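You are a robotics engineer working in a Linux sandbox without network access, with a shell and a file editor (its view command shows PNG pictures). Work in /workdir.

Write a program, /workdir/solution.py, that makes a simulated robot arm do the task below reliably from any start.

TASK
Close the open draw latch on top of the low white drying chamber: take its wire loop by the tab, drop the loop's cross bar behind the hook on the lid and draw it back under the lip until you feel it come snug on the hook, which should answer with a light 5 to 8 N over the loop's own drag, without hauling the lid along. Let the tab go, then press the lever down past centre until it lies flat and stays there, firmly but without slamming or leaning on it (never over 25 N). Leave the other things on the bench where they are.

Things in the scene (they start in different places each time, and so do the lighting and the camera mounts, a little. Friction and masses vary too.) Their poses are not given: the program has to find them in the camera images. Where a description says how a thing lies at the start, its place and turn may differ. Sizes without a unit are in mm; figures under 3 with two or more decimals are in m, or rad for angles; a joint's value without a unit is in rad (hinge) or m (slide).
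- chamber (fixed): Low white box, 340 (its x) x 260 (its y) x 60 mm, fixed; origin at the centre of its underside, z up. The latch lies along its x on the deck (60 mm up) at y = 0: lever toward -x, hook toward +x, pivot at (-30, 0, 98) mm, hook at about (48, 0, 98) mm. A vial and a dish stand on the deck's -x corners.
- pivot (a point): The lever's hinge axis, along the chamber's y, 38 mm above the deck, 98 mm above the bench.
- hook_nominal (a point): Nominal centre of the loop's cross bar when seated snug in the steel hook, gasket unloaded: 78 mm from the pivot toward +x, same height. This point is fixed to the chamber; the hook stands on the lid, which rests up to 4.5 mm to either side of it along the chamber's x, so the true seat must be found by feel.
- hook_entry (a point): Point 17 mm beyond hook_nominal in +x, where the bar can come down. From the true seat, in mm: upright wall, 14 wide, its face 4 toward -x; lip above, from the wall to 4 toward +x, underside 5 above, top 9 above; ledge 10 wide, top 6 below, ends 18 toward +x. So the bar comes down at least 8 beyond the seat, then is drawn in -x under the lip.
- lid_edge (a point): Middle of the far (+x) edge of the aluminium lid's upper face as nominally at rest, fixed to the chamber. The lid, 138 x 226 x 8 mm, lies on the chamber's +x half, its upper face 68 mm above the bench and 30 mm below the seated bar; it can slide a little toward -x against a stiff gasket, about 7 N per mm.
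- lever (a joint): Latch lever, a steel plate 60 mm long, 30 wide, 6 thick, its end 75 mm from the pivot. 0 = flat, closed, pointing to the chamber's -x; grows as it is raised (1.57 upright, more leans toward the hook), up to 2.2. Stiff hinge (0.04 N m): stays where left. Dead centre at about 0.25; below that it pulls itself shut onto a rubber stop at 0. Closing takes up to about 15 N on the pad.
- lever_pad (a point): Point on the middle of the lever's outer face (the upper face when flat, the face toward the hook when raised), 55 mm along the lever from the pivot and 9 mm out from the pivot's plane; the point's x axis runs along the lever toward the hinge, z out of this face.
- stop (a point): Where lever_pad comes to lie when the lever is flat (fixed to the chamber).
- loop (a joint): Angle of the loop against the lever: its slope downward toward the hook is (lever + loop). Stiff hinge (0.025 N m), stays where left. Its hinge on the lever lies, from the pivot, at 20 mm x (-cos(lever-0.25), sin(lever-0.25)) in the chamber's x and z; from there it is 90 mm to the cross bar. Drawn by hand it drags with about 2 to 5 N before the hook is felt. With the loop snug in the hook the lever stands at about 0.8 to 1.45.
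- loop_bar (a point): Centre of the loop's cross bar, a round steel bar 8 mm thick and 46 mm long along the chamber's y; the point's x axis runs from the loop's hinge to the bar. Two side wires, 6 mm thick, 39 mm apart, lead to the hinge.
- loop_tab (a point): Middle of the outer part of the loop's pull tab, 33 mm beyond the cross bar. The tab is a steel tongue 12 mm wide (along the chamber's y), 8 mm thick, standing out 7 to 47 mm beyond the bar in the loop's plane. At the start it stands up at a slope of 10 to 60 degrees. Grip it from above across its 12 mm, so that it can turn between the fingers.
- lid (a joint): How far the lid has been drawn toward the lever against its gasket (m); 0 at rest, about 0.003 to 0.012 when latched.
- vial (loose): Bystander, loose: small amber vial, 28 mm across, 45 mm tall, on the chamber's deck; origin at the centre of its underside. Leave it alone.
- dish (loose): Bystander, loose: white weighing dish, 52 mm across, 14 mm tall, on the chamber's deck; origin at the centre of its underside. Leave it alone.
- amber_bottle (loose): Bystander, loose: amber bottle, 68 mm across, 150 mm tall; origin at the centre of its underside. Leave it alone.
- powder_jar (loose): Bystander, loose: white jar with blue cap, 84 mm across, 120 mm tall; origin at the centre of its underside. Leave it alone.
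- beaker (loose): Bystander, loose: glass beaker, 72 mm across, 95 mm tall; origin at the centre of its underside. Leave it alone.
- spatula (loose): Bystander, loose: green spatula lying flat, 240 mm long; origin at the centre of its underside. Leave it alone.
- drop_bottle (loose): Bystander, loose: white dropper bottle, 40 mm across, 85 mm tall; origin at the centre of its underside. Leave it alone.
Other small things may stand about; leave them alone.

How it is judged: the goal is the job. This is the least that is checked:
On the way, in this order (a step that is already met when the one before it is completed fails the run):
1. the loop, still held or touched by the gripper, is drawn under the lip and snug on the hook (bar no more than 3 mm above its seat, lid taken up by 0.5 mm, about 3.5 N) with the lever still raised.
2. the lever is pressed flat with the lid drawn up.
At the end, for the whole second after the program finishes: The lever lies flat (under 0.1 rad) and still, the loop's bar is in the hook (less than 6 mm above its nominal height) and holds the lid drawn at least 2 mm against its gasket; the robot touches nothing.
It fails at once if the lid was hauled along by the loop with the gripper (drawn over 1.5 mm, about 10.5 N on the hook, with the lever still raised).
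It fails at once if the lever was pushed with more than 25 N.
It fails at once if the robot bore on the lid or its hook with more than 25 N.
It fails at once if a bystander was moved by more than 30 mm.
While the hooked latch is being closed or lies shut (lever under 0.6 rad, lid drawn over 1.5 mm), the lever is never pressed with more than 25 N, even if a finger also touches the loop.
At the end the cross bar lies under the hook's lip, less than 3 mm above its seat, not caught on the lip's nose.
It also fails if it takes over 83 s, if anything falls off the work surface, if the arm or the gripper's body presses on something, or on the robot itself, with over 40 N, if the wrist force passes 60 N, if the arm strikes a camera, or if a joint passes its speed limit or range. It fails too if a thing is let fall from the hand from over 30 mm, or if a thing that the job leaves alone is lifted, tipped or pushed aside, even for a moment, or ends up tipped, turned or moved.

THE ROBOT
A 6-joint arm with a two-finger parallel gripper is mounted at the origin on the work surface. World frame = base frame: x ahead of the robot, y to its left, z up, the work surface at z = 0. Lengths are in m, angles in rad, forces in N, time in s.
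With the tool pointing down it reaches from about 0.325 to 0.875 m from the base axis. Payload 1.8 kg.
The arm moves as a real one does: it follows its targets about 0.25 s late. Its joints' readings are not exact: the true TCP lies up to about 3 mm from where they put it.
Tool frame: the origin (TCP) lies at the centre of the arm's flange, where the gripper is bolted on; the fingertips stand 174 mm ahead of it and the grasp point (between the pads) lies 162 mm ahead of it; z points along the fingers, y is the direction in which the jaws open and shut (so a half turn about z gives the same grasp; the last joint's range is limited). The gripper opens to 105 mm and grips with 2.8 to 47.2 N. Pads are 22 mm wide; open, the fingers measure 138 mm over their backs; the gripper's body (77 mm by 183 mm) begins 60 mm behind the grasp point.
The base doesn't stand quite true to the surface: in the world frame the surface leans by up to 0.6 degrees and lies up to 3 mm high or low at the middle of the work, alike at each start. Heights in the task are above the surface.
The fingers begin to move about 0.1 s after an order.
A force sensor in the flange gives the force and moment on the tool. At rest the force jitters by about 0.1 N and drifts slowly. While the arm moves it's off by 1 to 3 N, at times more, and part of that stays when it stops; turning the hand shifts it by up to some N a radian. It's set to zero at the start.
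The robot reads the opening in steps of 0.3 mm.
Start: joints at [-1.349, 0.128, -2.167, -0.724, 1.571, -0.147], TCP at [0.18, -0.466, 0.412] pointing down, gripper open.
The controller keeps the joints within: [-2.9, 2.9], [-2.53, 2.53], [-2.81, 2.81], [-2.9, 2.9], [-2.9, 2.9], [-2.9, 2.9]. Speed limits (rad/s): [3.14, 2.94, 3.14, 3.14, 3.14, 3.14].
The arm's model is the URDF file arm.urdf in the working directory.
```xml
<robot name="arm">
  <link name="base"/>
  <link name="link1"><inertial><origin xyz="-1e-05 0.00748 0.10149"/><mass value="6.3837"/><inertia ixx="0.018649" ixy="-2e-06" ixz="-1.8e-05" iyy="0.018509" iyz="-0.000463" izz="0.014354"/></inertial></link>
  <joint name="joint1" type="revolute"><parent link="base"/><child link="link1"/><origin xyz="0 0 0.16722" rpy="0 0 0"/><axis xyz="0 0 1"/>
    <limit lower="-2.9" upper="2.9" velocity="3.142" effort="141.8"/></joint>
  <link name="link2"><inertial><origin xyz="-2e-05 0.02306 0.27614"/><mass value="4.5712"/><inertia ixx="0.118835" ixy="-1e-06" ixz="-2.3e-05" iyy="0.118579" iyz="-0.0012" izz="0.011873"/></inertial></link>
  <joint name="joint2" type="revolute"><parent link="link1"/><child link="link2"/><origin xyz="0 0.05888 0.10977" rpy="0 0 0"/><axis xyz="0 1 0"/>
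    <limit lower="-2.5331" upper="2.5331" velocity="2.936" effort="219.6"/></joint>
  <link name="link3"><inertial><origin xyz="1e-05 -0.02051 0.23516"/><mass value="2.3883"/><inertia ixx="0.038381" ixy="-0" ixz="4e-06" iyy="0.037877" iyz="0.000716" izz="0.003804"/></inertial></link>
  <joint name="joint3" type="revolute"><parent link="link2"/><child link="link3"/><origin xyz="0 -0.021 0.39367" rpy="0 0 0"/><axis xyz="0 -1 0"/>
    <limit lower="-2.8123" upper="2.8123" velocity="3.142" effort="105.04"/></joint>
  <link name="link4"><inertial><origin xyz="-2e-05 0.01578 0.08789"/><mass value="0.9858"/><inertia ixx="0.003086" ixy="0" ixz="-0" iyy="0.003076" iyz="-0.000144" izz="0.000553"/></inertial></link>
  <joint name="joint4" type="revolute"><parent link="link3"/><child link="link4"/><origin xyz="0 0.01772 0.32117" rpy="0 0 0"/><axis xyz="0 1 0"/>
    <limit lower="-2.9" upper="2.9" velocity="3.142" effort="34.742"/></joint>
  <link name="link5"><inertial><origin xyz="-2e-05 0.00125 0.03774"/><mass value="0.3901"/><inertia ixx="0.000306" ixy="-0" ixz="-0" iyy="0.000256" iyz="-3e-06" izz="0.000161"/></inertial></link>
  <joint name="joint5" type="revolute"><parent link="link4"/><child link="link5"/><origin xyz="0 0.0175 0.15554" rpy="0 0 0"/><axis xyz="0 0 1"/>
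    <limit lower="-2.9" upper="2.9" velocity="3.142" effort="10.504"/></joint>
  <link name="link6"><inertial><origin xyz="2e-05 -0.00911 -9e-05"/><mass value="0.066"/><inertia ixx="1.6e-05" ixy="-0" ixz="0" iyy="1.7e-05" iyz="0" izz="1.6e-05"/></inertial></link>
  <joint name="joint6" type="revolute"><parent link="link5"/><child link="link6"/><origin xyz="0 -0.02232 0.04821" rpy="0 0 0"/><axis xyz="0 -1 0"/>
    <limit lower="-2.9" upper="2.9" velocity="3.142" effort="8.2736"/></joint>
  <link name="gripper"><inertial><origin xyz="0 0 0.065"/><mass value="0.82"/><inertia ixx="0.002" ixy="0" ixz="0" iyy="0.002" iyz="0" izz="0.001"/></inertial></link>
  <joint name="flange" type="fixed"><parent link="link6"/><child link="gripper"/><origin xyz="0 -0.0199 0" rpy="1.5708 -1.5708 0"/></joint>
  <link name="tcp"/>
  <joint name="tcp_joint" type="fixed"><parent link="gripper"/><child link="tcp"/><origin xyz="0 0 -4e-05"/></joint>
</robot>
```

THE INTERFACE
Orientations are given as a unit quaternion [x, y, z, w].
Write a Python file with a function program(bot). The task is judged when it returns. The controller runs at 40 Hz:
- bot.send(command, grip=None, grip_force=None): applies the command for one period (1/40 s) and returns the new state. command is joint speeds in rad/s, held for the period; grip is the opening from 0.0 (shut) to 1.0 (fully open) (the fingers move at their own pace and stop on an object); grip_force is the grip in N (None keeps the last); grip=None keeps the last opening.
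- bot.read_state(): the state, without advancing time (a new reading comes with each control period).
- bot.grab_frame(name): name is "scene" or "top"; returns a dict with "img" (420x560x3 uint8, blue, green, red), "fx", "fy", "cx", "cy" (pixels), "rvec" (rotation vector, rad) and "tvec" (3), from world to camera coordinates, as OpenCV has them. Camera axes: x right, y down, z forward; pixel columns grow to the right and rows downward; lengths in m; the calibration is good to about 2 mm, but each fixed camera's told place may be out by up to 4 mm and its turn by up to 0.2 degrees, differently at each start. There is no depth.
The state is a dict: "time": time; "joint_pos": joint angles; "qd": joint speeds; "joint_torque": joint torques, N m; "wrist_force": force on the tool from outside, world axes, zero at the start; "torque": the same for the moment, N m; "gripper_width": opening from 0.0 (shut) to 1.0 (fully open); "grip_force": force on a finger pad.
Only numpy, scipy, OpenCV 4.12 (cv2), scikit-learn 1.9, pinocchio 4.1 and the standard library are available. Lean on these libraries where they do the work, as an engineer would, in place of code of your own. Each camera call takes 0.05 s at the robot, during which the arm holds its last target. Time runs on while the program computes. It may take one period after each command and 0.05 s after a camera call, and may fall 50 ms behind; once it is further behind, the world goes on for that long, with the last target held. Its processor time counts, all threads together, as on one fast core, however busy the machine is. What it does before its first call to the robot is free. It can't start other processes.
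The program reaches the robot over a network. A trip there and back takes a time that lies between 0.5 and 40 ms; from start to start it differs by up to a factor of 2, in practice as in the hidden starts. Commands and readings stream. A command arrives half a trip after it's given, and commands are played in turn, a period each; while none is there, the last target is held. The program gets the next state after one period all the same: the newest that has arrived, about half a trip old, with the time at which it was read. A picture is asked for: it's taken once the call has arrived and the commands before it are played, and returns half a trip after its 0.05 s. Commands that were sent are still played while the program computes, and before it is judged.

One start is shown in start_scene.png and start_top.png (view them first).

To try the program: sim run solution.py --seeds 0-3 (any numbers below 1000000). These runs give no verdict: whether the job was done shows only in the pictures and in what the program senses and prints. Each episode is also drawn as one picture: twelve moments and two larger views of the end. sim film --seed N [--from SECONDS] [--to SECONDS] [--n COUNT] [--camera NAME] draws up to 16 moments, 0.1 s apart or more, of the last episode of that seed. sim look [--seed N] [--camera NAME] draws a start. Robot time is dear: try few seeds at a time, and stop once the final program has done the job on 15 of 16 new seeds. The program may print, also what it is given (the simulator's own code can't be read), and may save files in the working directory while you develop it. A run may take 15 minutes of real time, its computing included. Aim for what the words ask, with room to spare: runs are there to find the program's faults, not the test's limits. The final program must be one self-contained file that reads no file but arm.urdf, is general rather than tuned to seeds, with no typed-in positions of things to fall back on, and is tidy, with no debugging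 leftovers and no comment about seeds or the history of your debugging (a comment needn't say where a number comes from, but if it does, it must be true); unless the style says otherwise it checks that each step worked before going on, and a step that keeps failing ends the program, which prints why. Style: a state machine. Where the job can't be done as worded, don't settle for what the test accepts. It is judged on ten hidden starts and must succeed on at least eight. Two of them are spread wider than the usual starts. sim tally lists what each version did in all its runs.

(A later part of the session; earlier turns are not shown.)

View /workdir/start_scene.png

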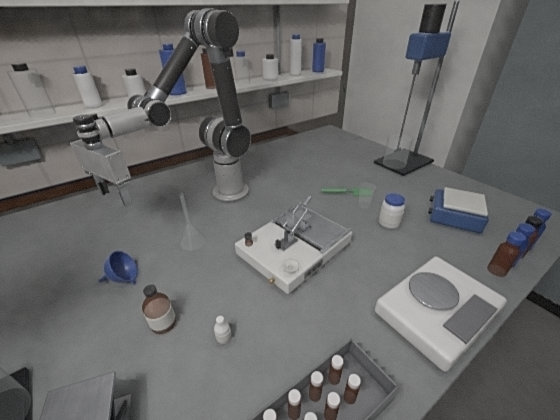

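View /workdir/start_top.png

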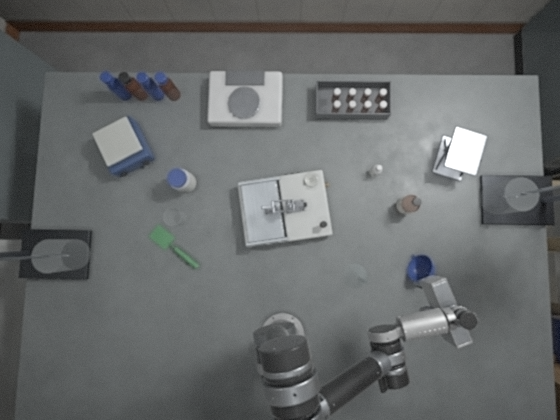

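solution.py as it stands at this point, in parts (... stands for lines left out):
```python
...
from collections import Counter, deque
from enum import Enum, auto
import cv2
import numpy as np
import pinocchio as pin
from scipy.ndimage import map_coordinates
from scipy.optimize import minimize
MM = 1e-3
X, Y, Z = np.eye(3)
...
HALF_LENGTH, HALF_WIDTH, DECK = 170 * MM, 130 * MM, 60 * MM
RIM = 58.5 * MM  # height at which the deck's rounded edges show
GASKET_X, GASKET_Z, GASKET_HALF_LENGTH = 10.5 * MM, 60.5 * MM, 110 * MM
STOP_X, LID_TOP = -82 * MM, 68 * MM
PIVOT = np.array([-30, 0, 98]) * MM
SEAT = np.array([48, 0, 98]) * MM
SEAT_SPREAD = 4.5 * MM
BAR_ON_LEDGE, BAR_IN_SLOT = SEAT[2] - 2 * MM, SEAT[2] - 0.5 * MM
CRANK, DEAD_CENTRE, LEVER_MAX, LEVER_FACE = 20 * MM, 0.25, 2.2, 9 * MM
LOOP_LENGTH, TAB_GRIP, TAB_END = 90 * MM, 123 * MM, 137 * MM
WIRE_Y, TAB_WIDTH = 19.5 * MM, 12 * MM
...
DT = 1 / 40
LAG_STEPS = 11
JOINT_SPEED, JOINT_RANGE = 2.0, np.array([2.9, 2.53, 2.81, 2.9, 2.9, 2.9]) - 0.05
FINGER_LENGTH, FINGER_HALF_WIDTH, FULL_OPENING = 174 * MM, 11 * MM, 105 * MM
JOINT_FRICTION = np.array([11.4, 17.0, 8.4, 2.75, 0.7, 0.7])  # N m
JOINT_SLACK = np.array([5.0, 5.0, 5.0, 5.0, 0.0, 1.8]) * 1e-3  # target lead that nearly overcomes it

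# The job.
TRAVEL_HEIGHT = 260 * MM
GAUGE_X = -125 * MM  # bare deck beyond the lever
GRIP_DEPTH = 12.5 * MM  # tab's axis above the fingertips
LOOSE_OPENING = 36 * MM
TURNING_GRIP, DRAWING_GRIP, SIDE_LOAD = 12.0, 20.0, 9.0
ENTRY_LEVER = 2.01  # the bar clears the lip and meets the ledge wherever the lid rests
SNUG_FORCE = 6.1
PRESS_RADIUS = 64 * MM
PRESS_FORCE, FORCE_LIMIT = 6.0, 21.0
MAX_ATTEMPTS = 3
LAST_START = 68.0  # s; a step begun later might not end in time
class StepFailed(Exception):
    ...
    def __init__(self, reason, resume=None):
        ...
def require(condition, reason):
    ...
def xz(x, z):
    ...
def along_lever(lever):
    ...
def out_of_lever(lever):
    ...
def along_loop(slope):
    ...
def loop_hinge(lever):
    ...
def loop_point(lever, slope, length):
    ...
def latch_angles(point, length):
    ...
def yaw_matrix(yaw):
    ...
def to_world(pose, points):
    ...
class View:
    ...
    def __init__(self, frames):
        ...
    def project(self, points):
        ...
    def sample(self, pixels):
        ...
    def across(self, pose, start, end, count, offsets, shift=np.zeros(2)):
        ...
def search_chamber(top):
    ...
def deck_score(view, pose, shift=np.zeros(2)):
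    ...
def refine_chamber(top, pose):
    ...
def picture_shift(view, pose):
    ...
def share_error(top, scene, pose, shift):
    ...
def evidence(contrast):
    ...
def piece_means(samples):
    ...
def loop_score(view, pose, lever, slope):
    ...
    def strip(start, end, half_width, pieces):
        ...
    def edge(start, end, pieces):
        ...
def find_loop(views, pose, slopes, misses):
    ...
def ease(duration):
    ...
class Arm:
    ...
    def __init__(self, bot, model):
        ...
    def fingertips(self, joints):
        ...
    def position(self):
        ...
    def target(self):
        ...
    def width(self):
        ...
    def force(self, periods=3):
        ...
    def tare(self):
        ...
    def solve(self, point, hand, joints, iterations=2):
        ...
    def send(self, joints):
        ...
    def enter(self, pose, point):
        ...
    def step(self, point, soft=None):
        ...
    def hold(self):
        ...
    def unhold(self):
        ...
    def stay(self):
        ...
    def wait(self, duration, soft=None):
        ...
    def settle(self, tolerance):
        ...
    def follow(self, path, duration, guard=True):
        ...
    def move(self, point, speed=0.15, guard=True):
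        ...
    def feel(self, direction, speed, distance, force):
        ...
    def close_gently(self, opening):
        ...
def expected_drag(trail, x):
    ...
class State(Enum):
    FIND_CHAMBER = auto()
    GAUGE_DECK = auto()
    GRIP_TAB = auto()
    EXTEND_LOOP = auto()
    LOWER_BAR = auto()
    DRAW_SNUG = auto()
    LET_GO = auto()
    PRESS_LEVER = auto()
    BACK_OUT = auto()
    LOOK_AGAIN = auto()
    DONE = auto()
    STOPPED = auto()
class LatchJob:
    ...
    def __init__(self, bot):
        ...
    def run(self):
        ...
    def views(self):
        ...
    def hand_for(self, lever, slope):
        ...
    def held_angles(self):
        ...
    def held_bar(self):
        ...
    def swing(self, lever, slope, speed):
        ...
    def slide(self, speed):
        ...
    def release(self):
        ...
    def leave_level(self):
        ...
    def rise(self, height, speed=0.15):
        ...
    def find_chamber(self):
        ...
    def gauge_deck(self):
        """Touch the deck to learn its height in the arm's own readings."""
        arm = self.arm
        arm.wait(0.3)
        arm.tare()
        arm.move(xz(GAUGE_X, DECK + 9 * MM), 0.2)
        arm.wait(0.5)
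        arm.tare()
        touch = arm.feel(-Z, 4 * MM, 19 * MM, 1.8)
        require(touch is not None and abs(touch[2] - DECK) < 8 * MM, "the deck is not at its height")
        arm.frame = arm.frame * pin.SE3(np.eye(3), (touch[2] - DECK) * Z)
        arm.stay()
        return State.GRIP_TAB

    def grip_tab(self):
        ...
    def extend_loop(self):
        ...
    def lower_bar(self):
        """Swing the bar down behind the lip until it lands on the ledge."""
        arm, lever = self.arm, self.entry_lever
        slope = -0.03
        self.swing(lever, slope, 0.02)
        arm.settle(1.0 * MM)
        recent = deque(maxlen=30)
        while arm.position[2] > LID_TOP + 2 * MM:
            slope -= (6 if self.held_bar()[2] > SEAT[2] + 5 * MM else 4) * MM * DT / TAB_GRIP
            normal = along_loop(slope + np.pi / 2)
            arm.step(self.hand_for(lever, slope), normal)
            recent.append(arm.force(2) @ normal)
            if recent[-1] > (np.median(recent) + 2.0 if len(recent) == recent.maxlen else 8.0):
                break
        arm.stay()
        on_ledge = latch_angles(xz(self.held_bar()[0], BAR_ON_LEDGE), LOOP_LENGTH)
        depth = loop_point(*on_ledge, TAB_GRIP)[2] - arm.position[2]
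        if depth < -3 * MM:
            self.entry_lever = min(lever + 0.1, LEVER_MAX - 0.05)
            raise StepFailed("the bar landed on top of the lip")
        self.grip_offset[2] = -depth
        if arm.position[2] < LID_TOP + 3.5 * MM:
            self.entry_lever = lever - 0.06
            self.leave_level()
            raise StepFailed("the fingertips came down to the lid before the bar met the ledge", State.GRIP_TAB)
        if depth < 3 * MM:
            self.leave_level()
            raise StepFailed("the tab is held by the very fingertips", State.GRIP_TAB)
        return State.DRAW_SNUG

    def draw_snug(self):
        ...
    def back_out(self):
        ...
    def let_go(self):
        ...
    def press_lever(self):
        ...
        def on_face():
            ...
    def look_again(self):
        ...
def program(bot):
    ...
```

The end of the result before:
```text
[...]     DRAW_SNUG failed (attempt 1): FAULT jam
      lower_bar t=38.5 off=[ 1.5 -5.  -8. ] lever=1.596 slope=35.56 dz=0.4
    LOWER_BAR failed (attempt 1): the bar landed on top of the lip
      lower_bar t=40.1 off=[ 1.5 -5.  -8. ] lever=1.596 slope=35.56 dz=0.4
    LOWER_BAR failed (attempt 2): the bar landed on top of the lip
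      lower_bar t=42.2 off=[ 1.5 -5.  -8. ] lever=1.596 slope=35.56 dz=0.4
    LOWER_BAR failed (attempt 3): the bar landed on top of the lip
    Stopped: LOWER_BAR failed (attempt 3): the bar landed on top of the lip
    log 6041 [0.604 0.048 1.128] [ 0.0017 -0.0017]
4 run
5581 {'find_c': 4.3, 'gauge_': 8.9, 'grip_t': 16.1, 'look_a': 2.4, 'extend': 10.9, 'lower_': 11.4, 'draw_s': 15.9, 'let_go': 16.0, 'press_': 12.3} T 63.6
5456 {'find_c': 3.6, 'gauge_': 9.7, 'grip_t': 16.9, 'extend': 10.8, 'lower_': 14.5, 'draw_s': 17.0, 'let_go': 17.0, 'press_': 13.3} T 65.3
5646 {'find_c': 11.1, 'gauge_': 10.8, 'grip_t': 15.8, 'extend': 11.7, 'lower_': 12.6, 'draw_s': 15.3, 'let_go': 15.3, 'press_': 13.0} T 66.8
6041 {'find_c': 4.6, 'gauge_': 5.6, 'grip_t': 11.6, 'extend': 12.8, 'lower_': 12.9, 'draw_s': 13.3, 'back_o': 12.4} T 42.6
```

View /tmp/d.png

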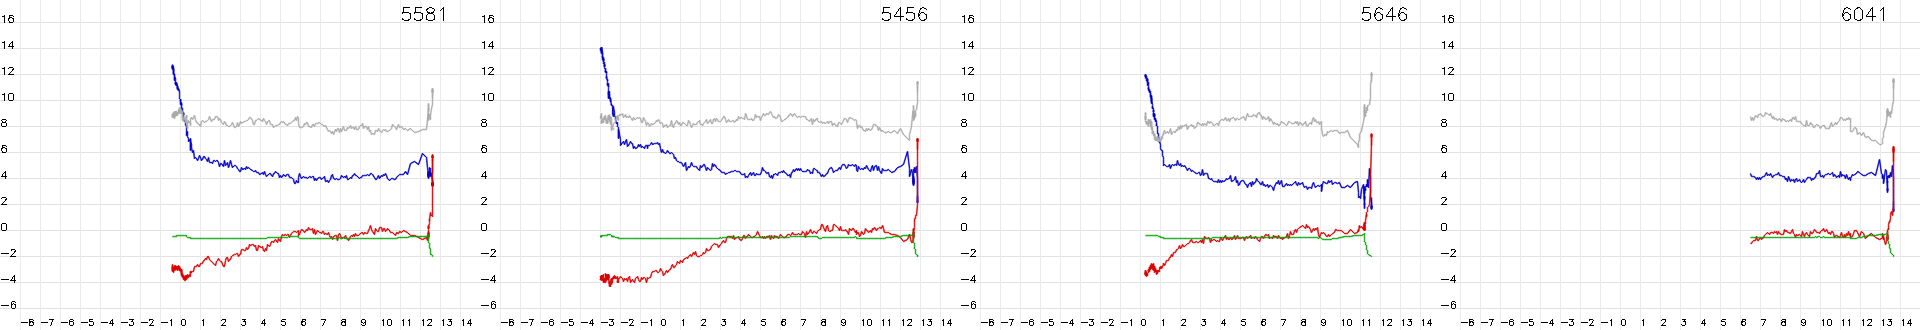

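```bash
cd /workdir; python3 dev/plot.py data/log_5646.pkl 0 11; python3 - <<'E'
s=open('solution.py').read()
def rep(a,b,n=1):
    global s
    assert s.count(a)==n,a
    s=s.replace(a,b)
i=s.index("        recent = deque(maxlen=30)"); j=s.index("        arm.stay()\n        on_ledge")
s=s[:i]+'''        turning = arm.position[2] - 2.5 * MM  # from here on the hinges' friction is steady
        recent = deque([3.0], maxlen=30)
        while arm.position[2] > LID_TOP + 2 * MM:
            slope -= (6 if self.held_bar()[2] > SEAT[2] + 5 * MM else 4) * MM * DT / TAB_GRIP
            normal = along_loop(slope + np.pi / 2)
            arm.step(self.hand_for(lever, slope), normal)
            push = arm.force(2) @ normal
            if push > np.median(recent) + 2.0:
                break
            if arm.position[2] < turning:
                recent.append(push)
'''+s[j:]
open('solution.py','w').write(s)
E
bash dev/gof.sh 11
```

View /tmp/p.png

```text
seed 11: ran (75.84 s, 0.52 s of it while the program computed)
  peaks : {'wrist_N': 16.88, 'joint_speed': 0.38}
      grip_tab t=16.3 off=[  0.8  -5.  -10.7] lever=1.596 slope=35.56 dz=0.4
      lower_bar t=29.4 off=[ 1.5 -5.  -8. ] lever=1.596 slope=35.56 dz=0.4
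    DRAW_SNUG failed (attempt 1): FAULT jam
      lower_bar t=43.6 off=[ 1.5 -5.  -7.9] lever=1.596 slope=35.56 dz=0.4
    Snug -4.3 mm from the nominal seat, 6.3 N over a drag of 8.2 N.
    Closing took 3.8 N; the lever lies -0.3 mm from flat.
    The latch is closed.
    log 6041 [0.604 0.048 1.128] [ 0.0017 -0.0017]
1 run
6041 {'find_c': 4.6, 'gauge_': 5.6, 'grip_t': 11.6, 'extend': 12.8, 'lower_': 12.9, 'draw_s': 17.5, 'back_o': 12.4, 'let_go': 17.4, 'press_': 12.7} T 71.2
```

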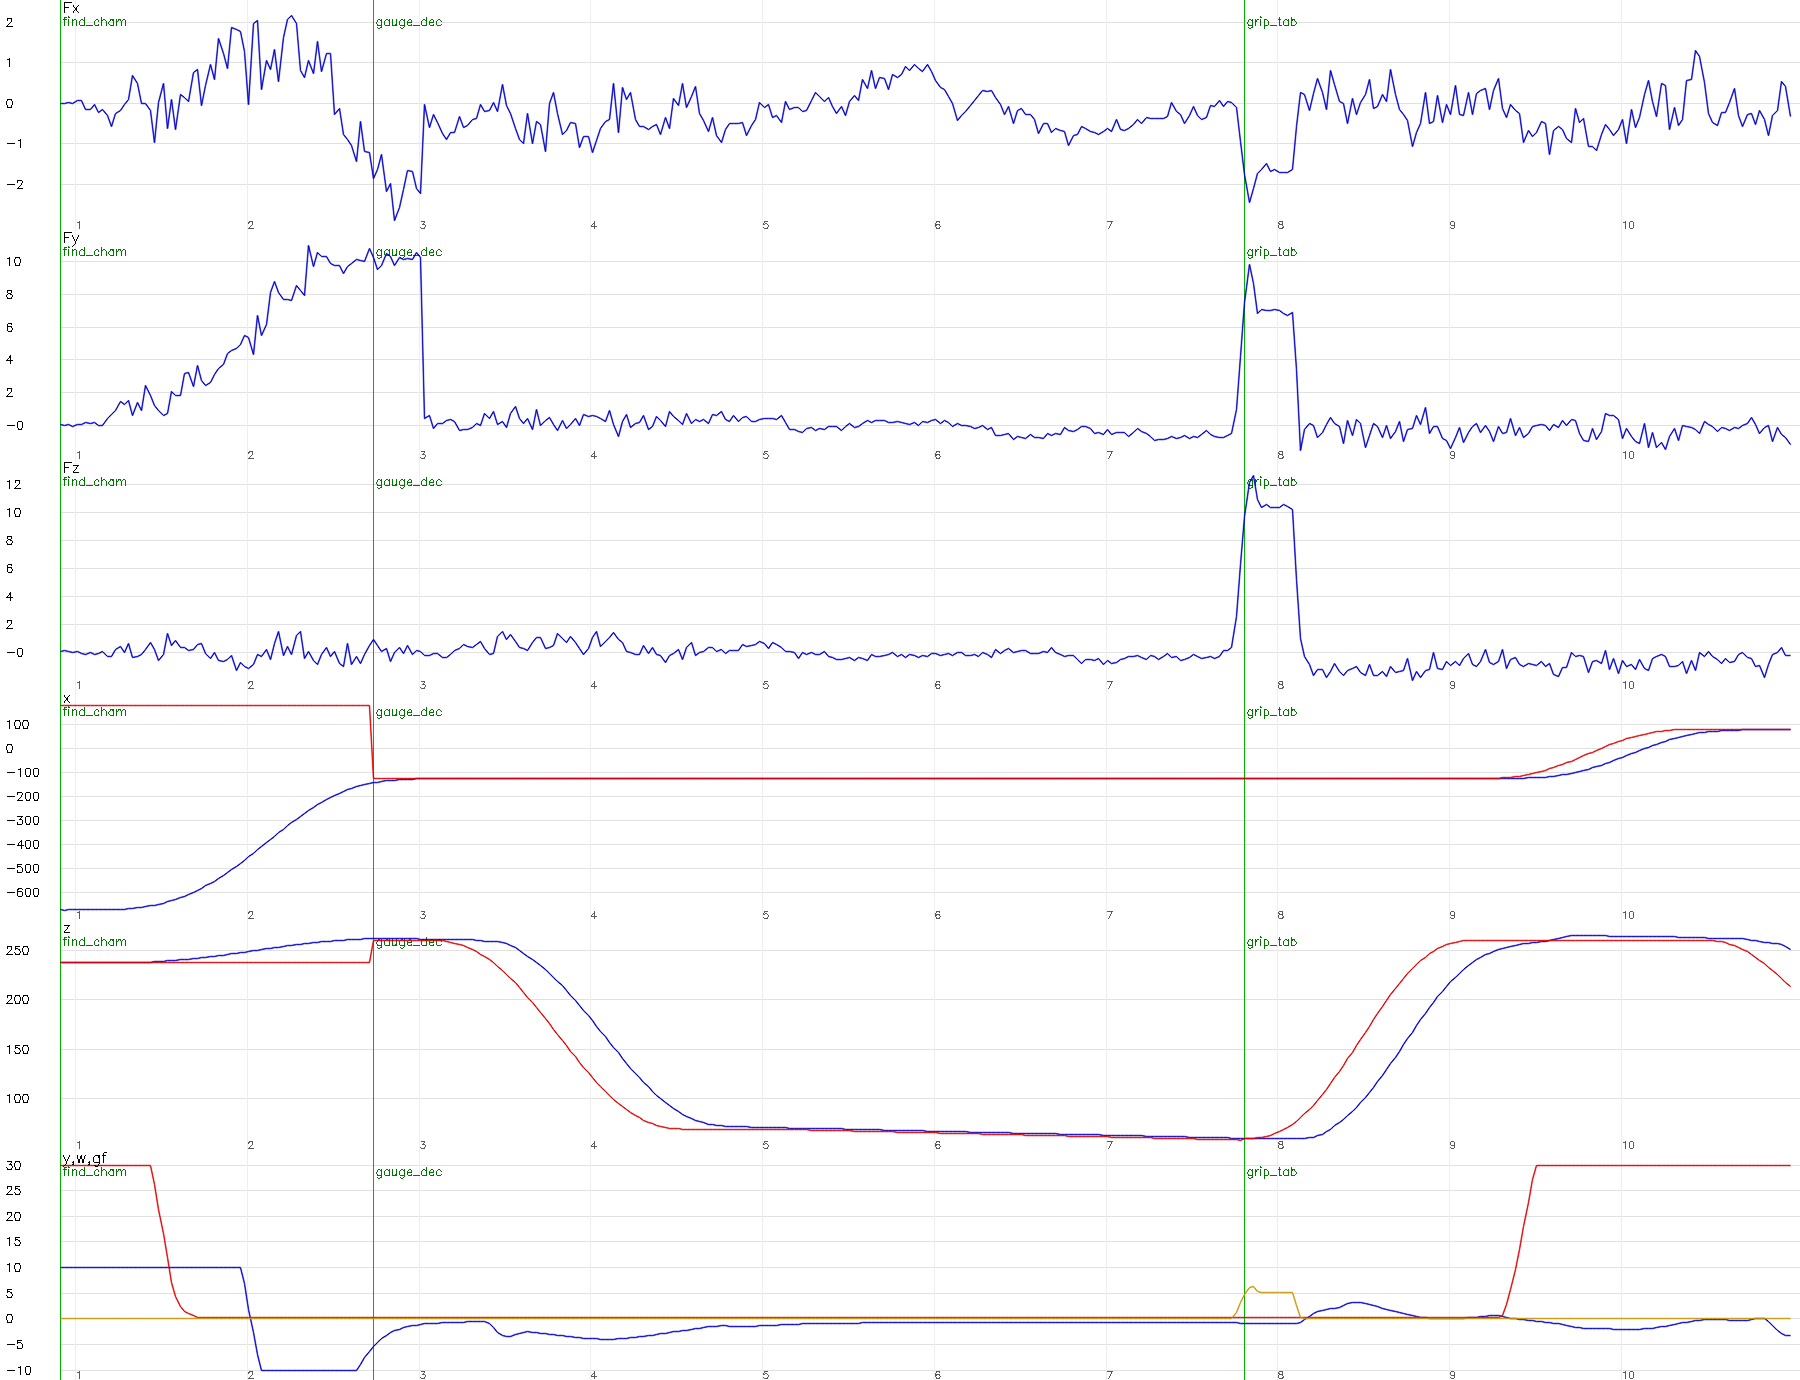

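```bash
cd /workdir; sed -i 's/19 \* MM, 1.8)/19 * MM, 2.8)/; s/np.median(recent) + 2.0/np.median(recent) + 2.5/; s/LOOSE_OPENING = 36/LOOSE_OPENING = 40/' solution.py; sed -n '1,62p;228,700p' solution.py; awk 'length>120' solution.py
```

```text
"""Close the draw latch of the drying chamber.

The two cameras give the chamber's pose and the loop's stance to a few mm; the
rest is done by feel. Positions and forces are in the chamber's frame, and the
hand's position is that of the point between its fingertips.
"""
from collections import Counter, deque
from enum import Enum, auto

import cv2
import numpy as np
import pinocchio as pin
from scipy.ndimage import map_coordinates
from scipy.optimize import minimize

MM = 1e-3
X, Y, Z = np.eye(3)

# Chamber and latch.
HALF_LENGTH, HALF_WIDTH, DECK = 170 * MM, 130 * MM, 60 * MM
RIM = 58.5 * MM  # height at which the deck's rounded edges show
GASKET_X, GASKET_Z, GASKET_HALF_LENGTH = 10.5 * MM, 60.5 * MM, 110 * MM
STOP_X, LID_TOP = -82 * MM, 68 * MM
PIVOT = np.array([-30, 0, 98]) * MM
SEAT = np.array([48, 0, 98]) * MM
SEAT_SPREAD = 4.5 * MM
BAR_ON_LEDGE, BAR_IN_SLOT = SEAT[2] - 2 * MM, SEAT[2] - 0.5 * MM
CRANK, DEAD_CENTRE, LEVER_MAX, LEVER_FACE = 20 * MM, 0.25, 2.2, 9 * MM
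LOOP_LENGTH, TAB_GRIP, TAB_END = 90 * MM, 123 * MM, 137 * MM
WIRE_Y, TAB_WIDTH = 19.5 * MM, 12 * MM

# Robot.
DT = 1 / 40
LAG_STEPS = 11
JOINT_SPEED, JOINT_RANGE = 2.0, np.array([2.9, 2.53, 2.81, 2.9, 2.9, 2.9]) - 0.05
FINGER_LENGTH, FINGER_HALF_WIDTH, FULL_OPENING = 174 * MM, 11 * MM, 105 * MM
JOINT_FRICTION = np.array([11.4, 17.0, 8.4, 2.75, 0.7, 0.7])  # N m
JOINT_SLACK = np.array([5.0, 5.0, 5.0, 5.0, 0.0, 1.8]) * 1e-3  # target lead that nearly overcomes it

# The job.
TRAVEL_HEIGHT = 260 * MM
GAUGE_X = -125 * MM  # bare deck beyond the lever
GRIP_DEPTH = 12.5 * MM  # tab's axis above the fingertips
LOOSE_OPENING = 40 * MM
TURNING_GRIP, DRAWING_GRIP, SIDE_LOAD = 12.0, 20.0, 9.0
ENTRY_LEVER = 2.01  # the bar clears the lip and meets the ledge wherever the lid rests
SNUG_FORCE = 6.1
PRESS_RADIUS = 64 * MM
PRESS_FORCE, FORCE_LIMIT = 6.0, 21.0
MAX_ATTEMPTS = 3
LAST_START = 68.0  # s; a step begun later might not end in time


class StepFailed(Exception):
    """A step's check did not hold; resume may name the state that puts it right."""

    def __init__(self, reason, resume=None):
        super().__init__(reason)
        self.resume = resume


def require(condition, reason):
    tip = loop_point(lever, slope, TAB_END) + 3 * up
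    score = (1.3 * strip(bar - WIRE_Y * Y, bar + WIRE_Y * Y, 1.8, 2)
             + 0.5 * strip(hinge - WIRE_Y * Y, hinge + WIRE_Y * Y, 1.8, 2)
             + 1.5 * strip(tip - 37 * u, tip - 2 * u, 2.8, 2)
             + 2.0 * edge(tip - 4 * MM * Y, tip + 4 * MM * Y, 1)
             - strip(tip + 5 * u, tip + 15 * u, 2.8, 1))
    for side in (-Y, Y):
        plate = PIVOT + 6 * MM * out_of_lever(lever) + 15 * MM * side
        score += strip(hinge + 10 * u + WIRE_Y * side, bar - 4 * u + WIRE_Y * side, 1.8, 4)
        score += 0.4 * edge(plate + 35 * v, plate + 72 * v, 2)
    return score


def find_loop(views, pose, slopes, misses):
    """Lever angle and slope, averaged around the best fit whose tab lies away from earlier misses."""
    lever, slope = np.meshgrid(np.arange(1.0, LEVER_MAX + 0.01, 0.05), np.radians(np.arange(*slopes, 0.5)))
    score = sum(loop_score(view, pose, lever, slope) for view in views) - 0.5 * ((lever - 1.75) / 0.3) ** 2
    tab = loop_point(lever, slope, TAB_GRIP)
    for miss in misses:
        score[np.linalg.norm(tab - miss, axis=-1) < 10 * MM] = -np.inf
    best = np.unravel_index(score.argmax(), score.shape)
    weights = np.exp((score - score[best]) / 0.5) * (np.linalg.norm(tab - tab[best], axis=-1) < 15 * MM)
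    return np.average(lever, weights=weights), np.average(slope, weights=weights)


# ---------------------------------------------------------------- arm

def ease(duration):
    """Fractions of the way, one per period, for a move with smooth ends."""
    u = np.linspace(0, 1, int(duration / DT) + 2)[1:]
    return u ** 3 * (10 - 15 * u + 6 * u ** 2)


class Arm:
    """Moves the downward pointing hand in the chamber's frame.

    Under a load above about 5 N the arm's own controller stops correcting for joint friction,
    and the hand sticks several mm off its target. Between hold() and unhold() the targets
    therefore lead each joint by its friction and the remaining error is trimmed away. A steady
    side load on the held tab keeps the two corrections from ever acting at once.
    """

    def __init__(self, bot, model):
        self.bot, self.model, self.data = bot, model, model.createData()
        self.tcp = model.getFrameId("tcp")
        self.state = bot.read_state()
        self.sent = np.array(self.state["joint_pos"])
        self.joints = self.sent.copy()
        self.opening, self.grip_force = FULL_OPENING, TURNING_GRIP
        self.frame, self.hand = pin.SE3.Identity(), np.eye(3)
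        self.forces = deque([np.zeros(3)], maxlen=12)
        self.targets = deque([self.position], maxlen=LAG_STEPS)
        self.holding, self.side_load = False, 0.0
        self.trim, self.force_zero = np.zeros(3), np.zeros(3)
        self.lean, self.first_lean = np.zeros(6), np.zeros(6)

    def fingertips(self, joints):
        pin.framesForwardKinematics(self.model, self.data, np.asarray(joints))
        return self.frame.actInv(self.data.oMf[self.tcp].act(FINGER_LENGTH * Z))

    @property
    def position(self):
        return self.fingertips(self.state["joint_pos"])

    @property
    def target(self):
        return self.targets[-1]

    @property
    def width(self):
        return self.state["gripper_width"] * FULL_OPENING

    def force(self, periods=3):
        mean = np.mean(list(self.forces)[-periods:], axis=0)
        return self.frame.rotation.T @ mean - self.force_zero

    def tare(self):
        self.force_zero = self.force_zero + self.force(8)

    def solve(self, point, hand, joints, iterations=2):
        goal = self.frame * pin.SE3(hand, point + FINGER_LENGTH * Z)
        for _ in range(iterations):
            jacobian = pin.computeFrameJacobian(self.model, self.data, joints, self.tcp)
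            pin.framesForwardKinematics(self.model, self.data, joints)
            change = np.linalg.solve(jacobian, pin.log6(self.data.oMf[self.tcp].actInv(goal)).vector)
            joints = joints + change / max(1, abs(change).max() / 0.2)
        return joints

    def send(self, joints):
        speed = np.clip((joints - self.sent) / DT, -JOINT_SPEED, JOINT_SPEED)
        self.sent = self.sent + speed * DT
        self.state = self.bot.send(speed, self.opening / FULL_OPENING, self.grip_force)
        self.forces.append(np.array(self.state["wrist_force"]))

    def enter(self, pose, point):
        """Adopt the chamber's frame and swing to a point in it, with the jaws across the latch."""
        self.frame = pin.SE3(yaw_matrix(pose[2]), np.array([pose[0], pose[1], 0]))
        start = self.sent
        guess = np.r_[np.arctan2(pose[1], pose[0]), start[1:]]
        hands = [np.diag([side, -side, -1.0]) for side in (1, -1)]
        goal, self.hand = min(((self.solve(point, hand, guess, 60), hand) for hand in hands),
                              key=lambda option: abs(option[0][5]))
        require(np.linalg.norm(self.fingertips(goal) - point) < MM and np.all(abs(goal) < JOINT_RANGE),
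                "the chamber is out of reach")
        for u in ease(max(1.0, 1.5 * abs(goal - start).max())):
            self.send(start + u * (goal - start))
        self.joints = goal
        self.targets.extend([point] * LAG_STEPS)

    def step(self, point, soft=None):
        """Aim at a point for one period; the error along the direction soft is left untrimmed."""
        if self.holding:
            error = self.targets[0] - self.position
            if soft is not None:
                error -= soft * (error @ soft)
            error[1] = 0.1 * MM * (self.force()[1] - self.side_load)
            self.trim = self.trim + 1.5 * DT * error
        self.targets.append(point)
        previous, self.joints = self.joints, self.solve(point + self.trim, self.hand, self.joints)
        if self.holding:
            self.lean = np.clip(self.lean + (self.joints - previous) / 3e-4, -1, 1)
        self.send(self.joints + JOINT_SLACK * (self.lean - self.first_lean))

    def hold(self):
        """Take up the side load and begin friction compensation from the joints' present loading."""
        toward_base = np.copysign(1.0, self.frame.inverse().translation[1])
        self.side_load = SIDE_LOAD * toward_base
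        self.feel(-toward_base * Y, 4 * MM, 12 * MM, 6.0)
        self.wait(0.3)
        gravity = pin.computeGeneralizedGravity(self.model, self.data, np.asarray(self.state["joint_pos"]))
        self.lean = self.first_lean = np.clip((self.state["joint_torque"] - gravity) / JOINT_FRICTION, -1, 1)
        self.trim = self.target - self.position
        self.stay()
        self.holding = True

    def unhold(self):
        self.holding = False
        self.trim, self.lean = np.zeros(3), self.first_lean
        self.stay()

    def stay(self):
        """Make the place where the hand is its target."""
        here = self.position
        if self.holding:
            here[1] = self.target[1]
        self.targets.extend([here] * LAG_STEPS)

    def wait(self, duration, soft=None):
        for _ in range(round(duration / DT)):
            self.step(self.target, soft)

    def settle(self, tolerance):
        """Wait a little while for the hand to reach its target in the latch's plane."""
        for _ in range(round(1.5 / DT)):
            if abs(self.target - self.position)[::2].max() < tolerance:
                break
            self.step(self.target)

    def follow(self, path, duration, guard=True):
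        """Run along path(u), u from 0 to 1."""
        for u in ease(duration):
            self.step(path(u))
            if guard and abs(self.force()).max() > FORCE_LIMIT:
                self.stay()
                raise StepFailed("the hand met something in its way")

    def move(self, point, speed=0.15, guard=True):
        start = self.target
        self.follow(lambda u: start + u * (point - start), 0.35 + 1.3 * np.linalg.norm(point - start) / speed, guard)

    def feel(self, direction, speed, distance, force):
        """Creep until something resists with a force; the place, or None if nothing does."""
        for _ in range(int(distance / speed / DT)):
            self.step(self.target + direction * speed * DT, direction)
            if -self.force(2) @ direction > force:
                self.stay()
                return self.position
        return None

    def close_gently(self, opening):
        """Narrow the jaws until a pad touches."""
        while self.opening > opening and self.state["grip_force"] < 0.5 and abs(self.force(2)[1]) < 1.5:
            self.opening -= 0.5 * MM
            self.step(self.target)


# ---------------------------------------------------------------- the job

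def expected_drag(trail, x):
    """The loop's own drag at x, carried on from the (x, pull) pairs of the few mm before."""
    behind = np.array([(at - x, pull) for at, pull in trail if 1.2 * MM < at - x < 4.2 * MM])
    if len(behind) < 15:
        return None
    growth = np.clip(-np.polyfit(*behind.T, 1)[0], 0, 0.6 / MM)
    return np.median(behind @ [growth, 1])


class State(Enum):
    FIND_CHAMBER = auto()
    GAUGE_DECK = auto()
    GRIP_TAB = auto()
    EXTEND_LOOP = auto()
    LOWER_BAR = auto()
    DRAW_SNUG = auto()
    LET_GO = auto()
    PRESS_LEVER = auto()
    BACK_OUT = auto()
    LOOK_AGAIN = auto()
    DONE = auto()
    STOPPED = auto()


class LatchJob:
    """Each state's method does its step, checks it and returns the next state."""

    def __init__(self, bot):
        model = pin.buildModelFromUrdf("arm.urdf")
        self.bot, self.arm = bot, Arm(bot, model)
        self.seen_pose = None  # the chamber as the top camera places it
        self.scene_shift = None
        self.lever = self.slope = None
        self.misses = []  # places where the tab was not
        self.grip_offset = -GRIP_DEPTH * Z  # from the tab's grip point to the hand
        self.entry_lever, self.entry_x = ENTRY_LEVER, None
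        self.closing_force = 0.0

    def run(self):
        # state: (step, state to go on with if it fails)
        table = {
            State.FIND_CHAMBER: (self.find_chamber, State.FIND_CHAMBER),
            State.GAUGE_DECK: (self.gauge_deck, State.GAUGE_DECK),
            State.GRIP_TAB: (self.grip_tab, State.LOOK_AGAIN),
            State.EXTEND_LOOP: (self.extend_loop, State.LOOK_AGAIN),
            State.LOWER_BAR: (self.lower_bar, State.LOWER_BAR),
            State.DRAW_SNUG: (self.draw_snug, State.BACK_OUT),
            State.LET_GO: (self.let_go, State.LET_GO),
            State.PRESS_LEVER: (self.press_lever, State.PRESS_LEVER),
            State.BACK_OUT: (self.back_out, State.BACK_OUT),
            State.LOOK_AGAIN: (self.look_again, State.LOOK_AGAIN),
        }
        state, failures, reason = State.FIND_CHAMBER, Counter(), None
        while state not in (State.DONE, State.STOPPED):
            if self.arm.state["time"] > LAST_START:
                state, reason = State.STOPPED, f"no time left for {state.name}"
                continue
            step, fallback = table[state]
            try:
                state = step()
            except StepFailed as failure:
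                failures[state] += 1
                reason = f"{state.name} failed (attempt {failures[state]}): {failure}"
                print(reason)
                state = State.STOPPED if failures[state] == MAX_ATTEMPTS else failure.resume or fallback
        if self.arm.holding:
            self.release()
        print("The latch is closed." if state is State.DONE else f"Stopped: {reason}")

    def views(self):
        return [View([self.bot.grab_frame(name) for _ in range(3)]) for name in ("top", "scene")]

    def hand_for(self, lever, slope):
        return loop_point(lever, slope, TAB_GRIP) + self.grip_offset

    def held_angles(self):
        return latch_angles(self.arm.position - self.grip_offset, TAB_GRIP)

    def held_bar(self):
        return loop_point(*self.held_angles(), LOOP_LENGTH)

    def swing(self, lever, slope, speed):
        """Carry the held loop to these angles."""
        start = np.array(latch_angles(self.arm.target - self.grip_offset, TAB_GRIP))
        change = np.array([lever, slope]) - start
        length = np.hypot(*(change * [CRANK, TAB_GRIP]))
        self.arm.follow(lambda u: self.hand_for(*(start + u * change)), 0.6 + 1.3 * length / speed)

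    def slide(self, speed):
        """One period along x with the bar level in the slot, yielding to lip or ledge if it rubs."""
        arm = self.arm
        lift = arm.force()[2]
        self.grip_offset[2] += 0.3 * MM * DT * (lift - np.clip(lift, -6.5, 4.0))
        level = self.hand_for(*latch_angles(xz(self.held_bar()[0], BAR_IN_SLOT), LOOP_LENGTH))
        arm.step(np.r_[arm.target[0] + speed * DT, level[1:]], X)

    def release(self):
        self.arm.opening = TAB_WIDTH + 16 * MM
        self.arm.unhold()
        self.arm.wait(0.4)

    def leave_level(self):
        """Let go of the loop where it can be gripped afresh."""
        self.swing(1.9, 0.0, 0.05)
        self.arm.settle(MM)
        self.lever, self.slope = self.held_angles()
        self.release()

    def rise(self, height, speed=0.15):
        self.arm.move(np.r_[self.arm.target[:2], height], speed, guard=False)

    def find_chamber(self):
        top, scene = self.views()
        self.seen_pose = refine_chamber(top, search_chamber(top))
        self.scene_shift = picture_shift(scene, self.seen_pose)
        pose = share_error(top, scene, self.seen_pose, self.scene_shift)
        scene.centre = scene.centre + self.scene_shift
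        self.lever, self.slope = find_loop((top, scene), self.seen_pose, (5, 66), self.misses)
        self.arm.opening = 0
        self.arm.enter(pose, xz(GAUGE_X, TRAVEL_HEIGHT))
        return State.GAUGE_DECK

    def gauge_deck(self):
        """Touch the deck to learn its height in the arm's own readings."""
        arm = self.arm
        arm.wait(0.3)
        arm.tare()
        arm.move(xz(GAUGE_X, DECK + 9 * MM), 0.2)
        arm.wait(0.5)
        arm.tare()
        touch = arm.feel(-Z, 4 * MM, 19 * MM, 2.8)
        require(touch is not None and abs(touch[2] - DECK) < 8 * MM, "the deck is not at its height")
        arm.frame = arm.frame * pin.SE3(np.eye(3), (touch[2] - DECK) * Z)
        arm.stay()
        return State.GRIP_TAB

    def grip_tab(self):
        arm = self.arm
        self.grip_offset = -GRIP_DEPTH * Z
        grasp = self.hand_for(self.lever, self.slope)
        if np.linalg.norm(grasp - arm.target) > 20 * MM:
            self.rise(TRAVEL_HEIGHT, 0.25)
            arm.opening = LOOSE_OPENING
            arm.move(xz(grasp[0], TRAVEL_HEIGHT), 0.3)
        arm.grip_force = 4.0
        arm.move(grasp, 0.17)
        arm.wait(0.5)
        arm.tare()
        for _ in range(3):  # the pad that touches first tells how far off centre the tab is
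            arm.close_gently(TAB_WIDTH - 6 * MM)
            arm.wait(0.2)
            gap = (arm.width - TAB_WIDTH) / 2
            if gap < 1.2 * MM:
                break
            shift = np.sign(arm.force()[1]) * gap * Y
            arm.opening = arm.width + 4 * MM
            arm.move(arm.target + shift)
            arm.opening = TAB_WIDTH + 5 * MM
            arm.wait(0.7)
        arm.opening, arm.grip_force = 0, TURNING_GRIP
        arm.wait(0.4)
        if abs(arm.width - TAB_WIDTH) > 2 * MM:
            self.misses.append(grasp - self.grip_offset)
            raise StepFailed(f"the jaws closed to {arm.width / MM:.1f} mm, not on the tab")
        self.misses.clear()
        self.grip_offset = arm.position - loop_point(self.lever, self.slope, TAB_GRIP)
        arm.hold()
        self.grip_offset[1] = arm.target[1]
        return State.EXTEND_LOOP

    def extend_loop(self):
        """Level the loop and pull it out to the lever's end stop, which fixes where the bar is."""
        arm = self.arm
        arm.grip_force = TURNING_GRIP
        self.swing(1.85, 0.0, 0.05)
        arm.grip_force = DRAWING_GRIP
        arm.wait(0.3)
        end = arm.feel(X, 4 * MM, 20 * MM, 7.5)
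        require(end is not None, "the loop came out without meeting the lever's end stop")
        rise = (end - self.grip_offset - loop_hinge(LEVER_MAX))[2]
        self.grip_offset[0] += end[0] - self.hand_for(LEVER_MAX, np.arcsin(rise / TAB_GRIP))[0]
        require(abs(self.grip_offset[0]) < 10 * MM, "the tab is held too far from its middle")
        return State.LOWER_BAR

    def lower_bar(self):
        """Swing the bar down behind the lip until it lands on the ledge."""
        arm, lever = self.arm, self.entry_lever
        slope = -0.03
        self.swing(lever, slope, 0.02)
        arm.settle(1.0 * MM)
        turning = arm.position[2] - 2.5 * MM  # from here on the hinges' friction is steady
        recent = deque([3.0], maxlen=30)
        while arm.position[2] > LID_TOP + 2 * MM:
            slope -= (6 if self.held_bar()[2] > SEAT[2] + 5 * MM else 4) * MM * DT / TAB_GRIP
            normal = along_loop(slope + np.pi / 2)
            arm.step(self.hand_for(lever, slope), normal)
            push = arm.force(2) @ normal
            if push > np.median(recent) + 2.5:
                break
            if arm.position[2] < turning:
                recent.append(push)
        arm.stay()
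        on_ledge = latch_angles(xz(self.held_bar()[0], BAR_ON_LEDGE), LOOP_LENGTH)
        depth = loop_point(*on_ledge, TAB_GRIP)[2] - arm.position[2]
        if depth < -3 * MM:
            self.entry_lever = min(lever + 0.1, LEVER_MAX - 0.05)
            raise StepFailed("the bar landed on top of the lip")
        self.grip_offset[2] = -depth
        if arm.position[2] < LID_TOP + 3.5 * MM:
            self.entry_lever = lever - 0.06
            self.leave_level()
            raise StepFailed("the fingertips came down to the lid before the bar met the ledge", State.GRIP_TAB)
        if depth < 3 * MM:
            self.leave_level()
            raise StepFailed("the tab is held by the very fingertips", State.GRIP_TAB)
        return State.DRAW_SNUG

    def draw_snug(self):
        """Draw the bar along the slot under the lip until the hook answers."""
        arm = self.arm
        self.entry_x = self.held_bar()[0]
        self.swing(*latch_angles(xz(self.entry_x, BAR_IN_SLOT), LOOP_LENGTH), 0.05)
        arm.settle(0.5 * MM)
        trail, answer = [], 0.0
        while answer < SNUG_FORCE:
            self.slide(-2.2 * MM if answer < 1.5 else -0.8 * MM)
            x, (pull, _, lift) = self.held_bar()[0], arm.force()
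            if x < self.entry_x - 1.5 * MM:
                trail.append((x, pull))
            drag = expected_drag(trail, x)
            answer = 0.0 if drag is None else pull - drag
            require(abs(lift) < 12.0 and pull < (9.5 if drag is None else 18.0), "the bar is jammed")
            require(x > SEAT[0] - SEAT_SPREAD - 3 * MM and arm.target[0] > arm.position[0] - 12 * MM,
                    "the bar met no hook")
        arm.wait(0.5, X)
        seat = self.held_bar()[0] - SEAT[0]
        require(seat < SEAT_SPREAD + MM, "the bar is caught on the lip's nose")
        print(f"Snug {seat / MM:+.1f} mm from the nominal seat, "
              f"{arm.force(8)[0] - drag:.1f} N over a drag of {drag:.1f} N.")
        self.lever = self.held_angles()[0]
        return State.LET_GO

    def back_out(self):
        """Slide the bar out from under the lip again."""
        arm = self.arm
        arm.stay()
        while self.held_bar()[0] < self.entry_x - MM:
            self.slide(5 * MM)
            require(abs(arm.force()).max() < FORCE_LIMIT and arm.target[0] < arm.position[0] + 10 * MM,
                    "the bar is stuck in the hook")
        arm.stay()
        return State.LOWER_BAR

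    def let_go(self):
        self.release()
        require(self.arm.width > TAB_WIDTH + 8 * MM, "the jaws did not open")
        return State.PRESS_LEVER

    def press_lever(self):
        """Push the lever along its arc with the shut fingertips' edge, then press it onto its stop."""
        arm = self.arm
        angle, radius = max(self.lever, 1.0) + 0.25, PRESS_RADIUS

        def on_face():
            edge = PIVOT + radius * along_lever(angle) + LEVER_FACE * out_of_lever(angle)
            return edge + [FINGER_HALF_WIDTH, self.grip_offset[1], 0]

        self.rise(on_face()[2] if arm.target[0] > SEAT[0] else PIVOT[2] + 100 * MM)
        arm.opening, arm.grip_force = 0, DRAWING_GRIP
        arm.move(np.r_[on_face()[:2], arm.target[2]], 0.12)
        arm.move(on_face())
        arm.wait(0.2)
        arm.tare()
        while angle > 0.12:
            angle -= np.interp(angle, [0.2, 0.6], [0.12, 0.25]) * DT
            rubbing = arm.force() @ along_lever(angle)
            radius += 1.0 * MM * DT * (rubbing - np.clip(rubbing, -1.5, 1.5))
            radius = np.clip(radius, PRESS_RADIUS - 8 * MM, PRESS_RADIUS + 4 * MM)
            arm.step(on_face())
            self.closing_force = max(self.closing_force, arm.force(8) @ out_of_lever(angle))
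            if np.linalg.norm(arm.force(2)) > FORCE_LIMIT:
                arm.stay()
                arm.move(arm.target + 15 * MM * out_of_lever(angle), guard=False)
                raise StepFailed("the lever resists too much")
        arm.wait(0.4)
```

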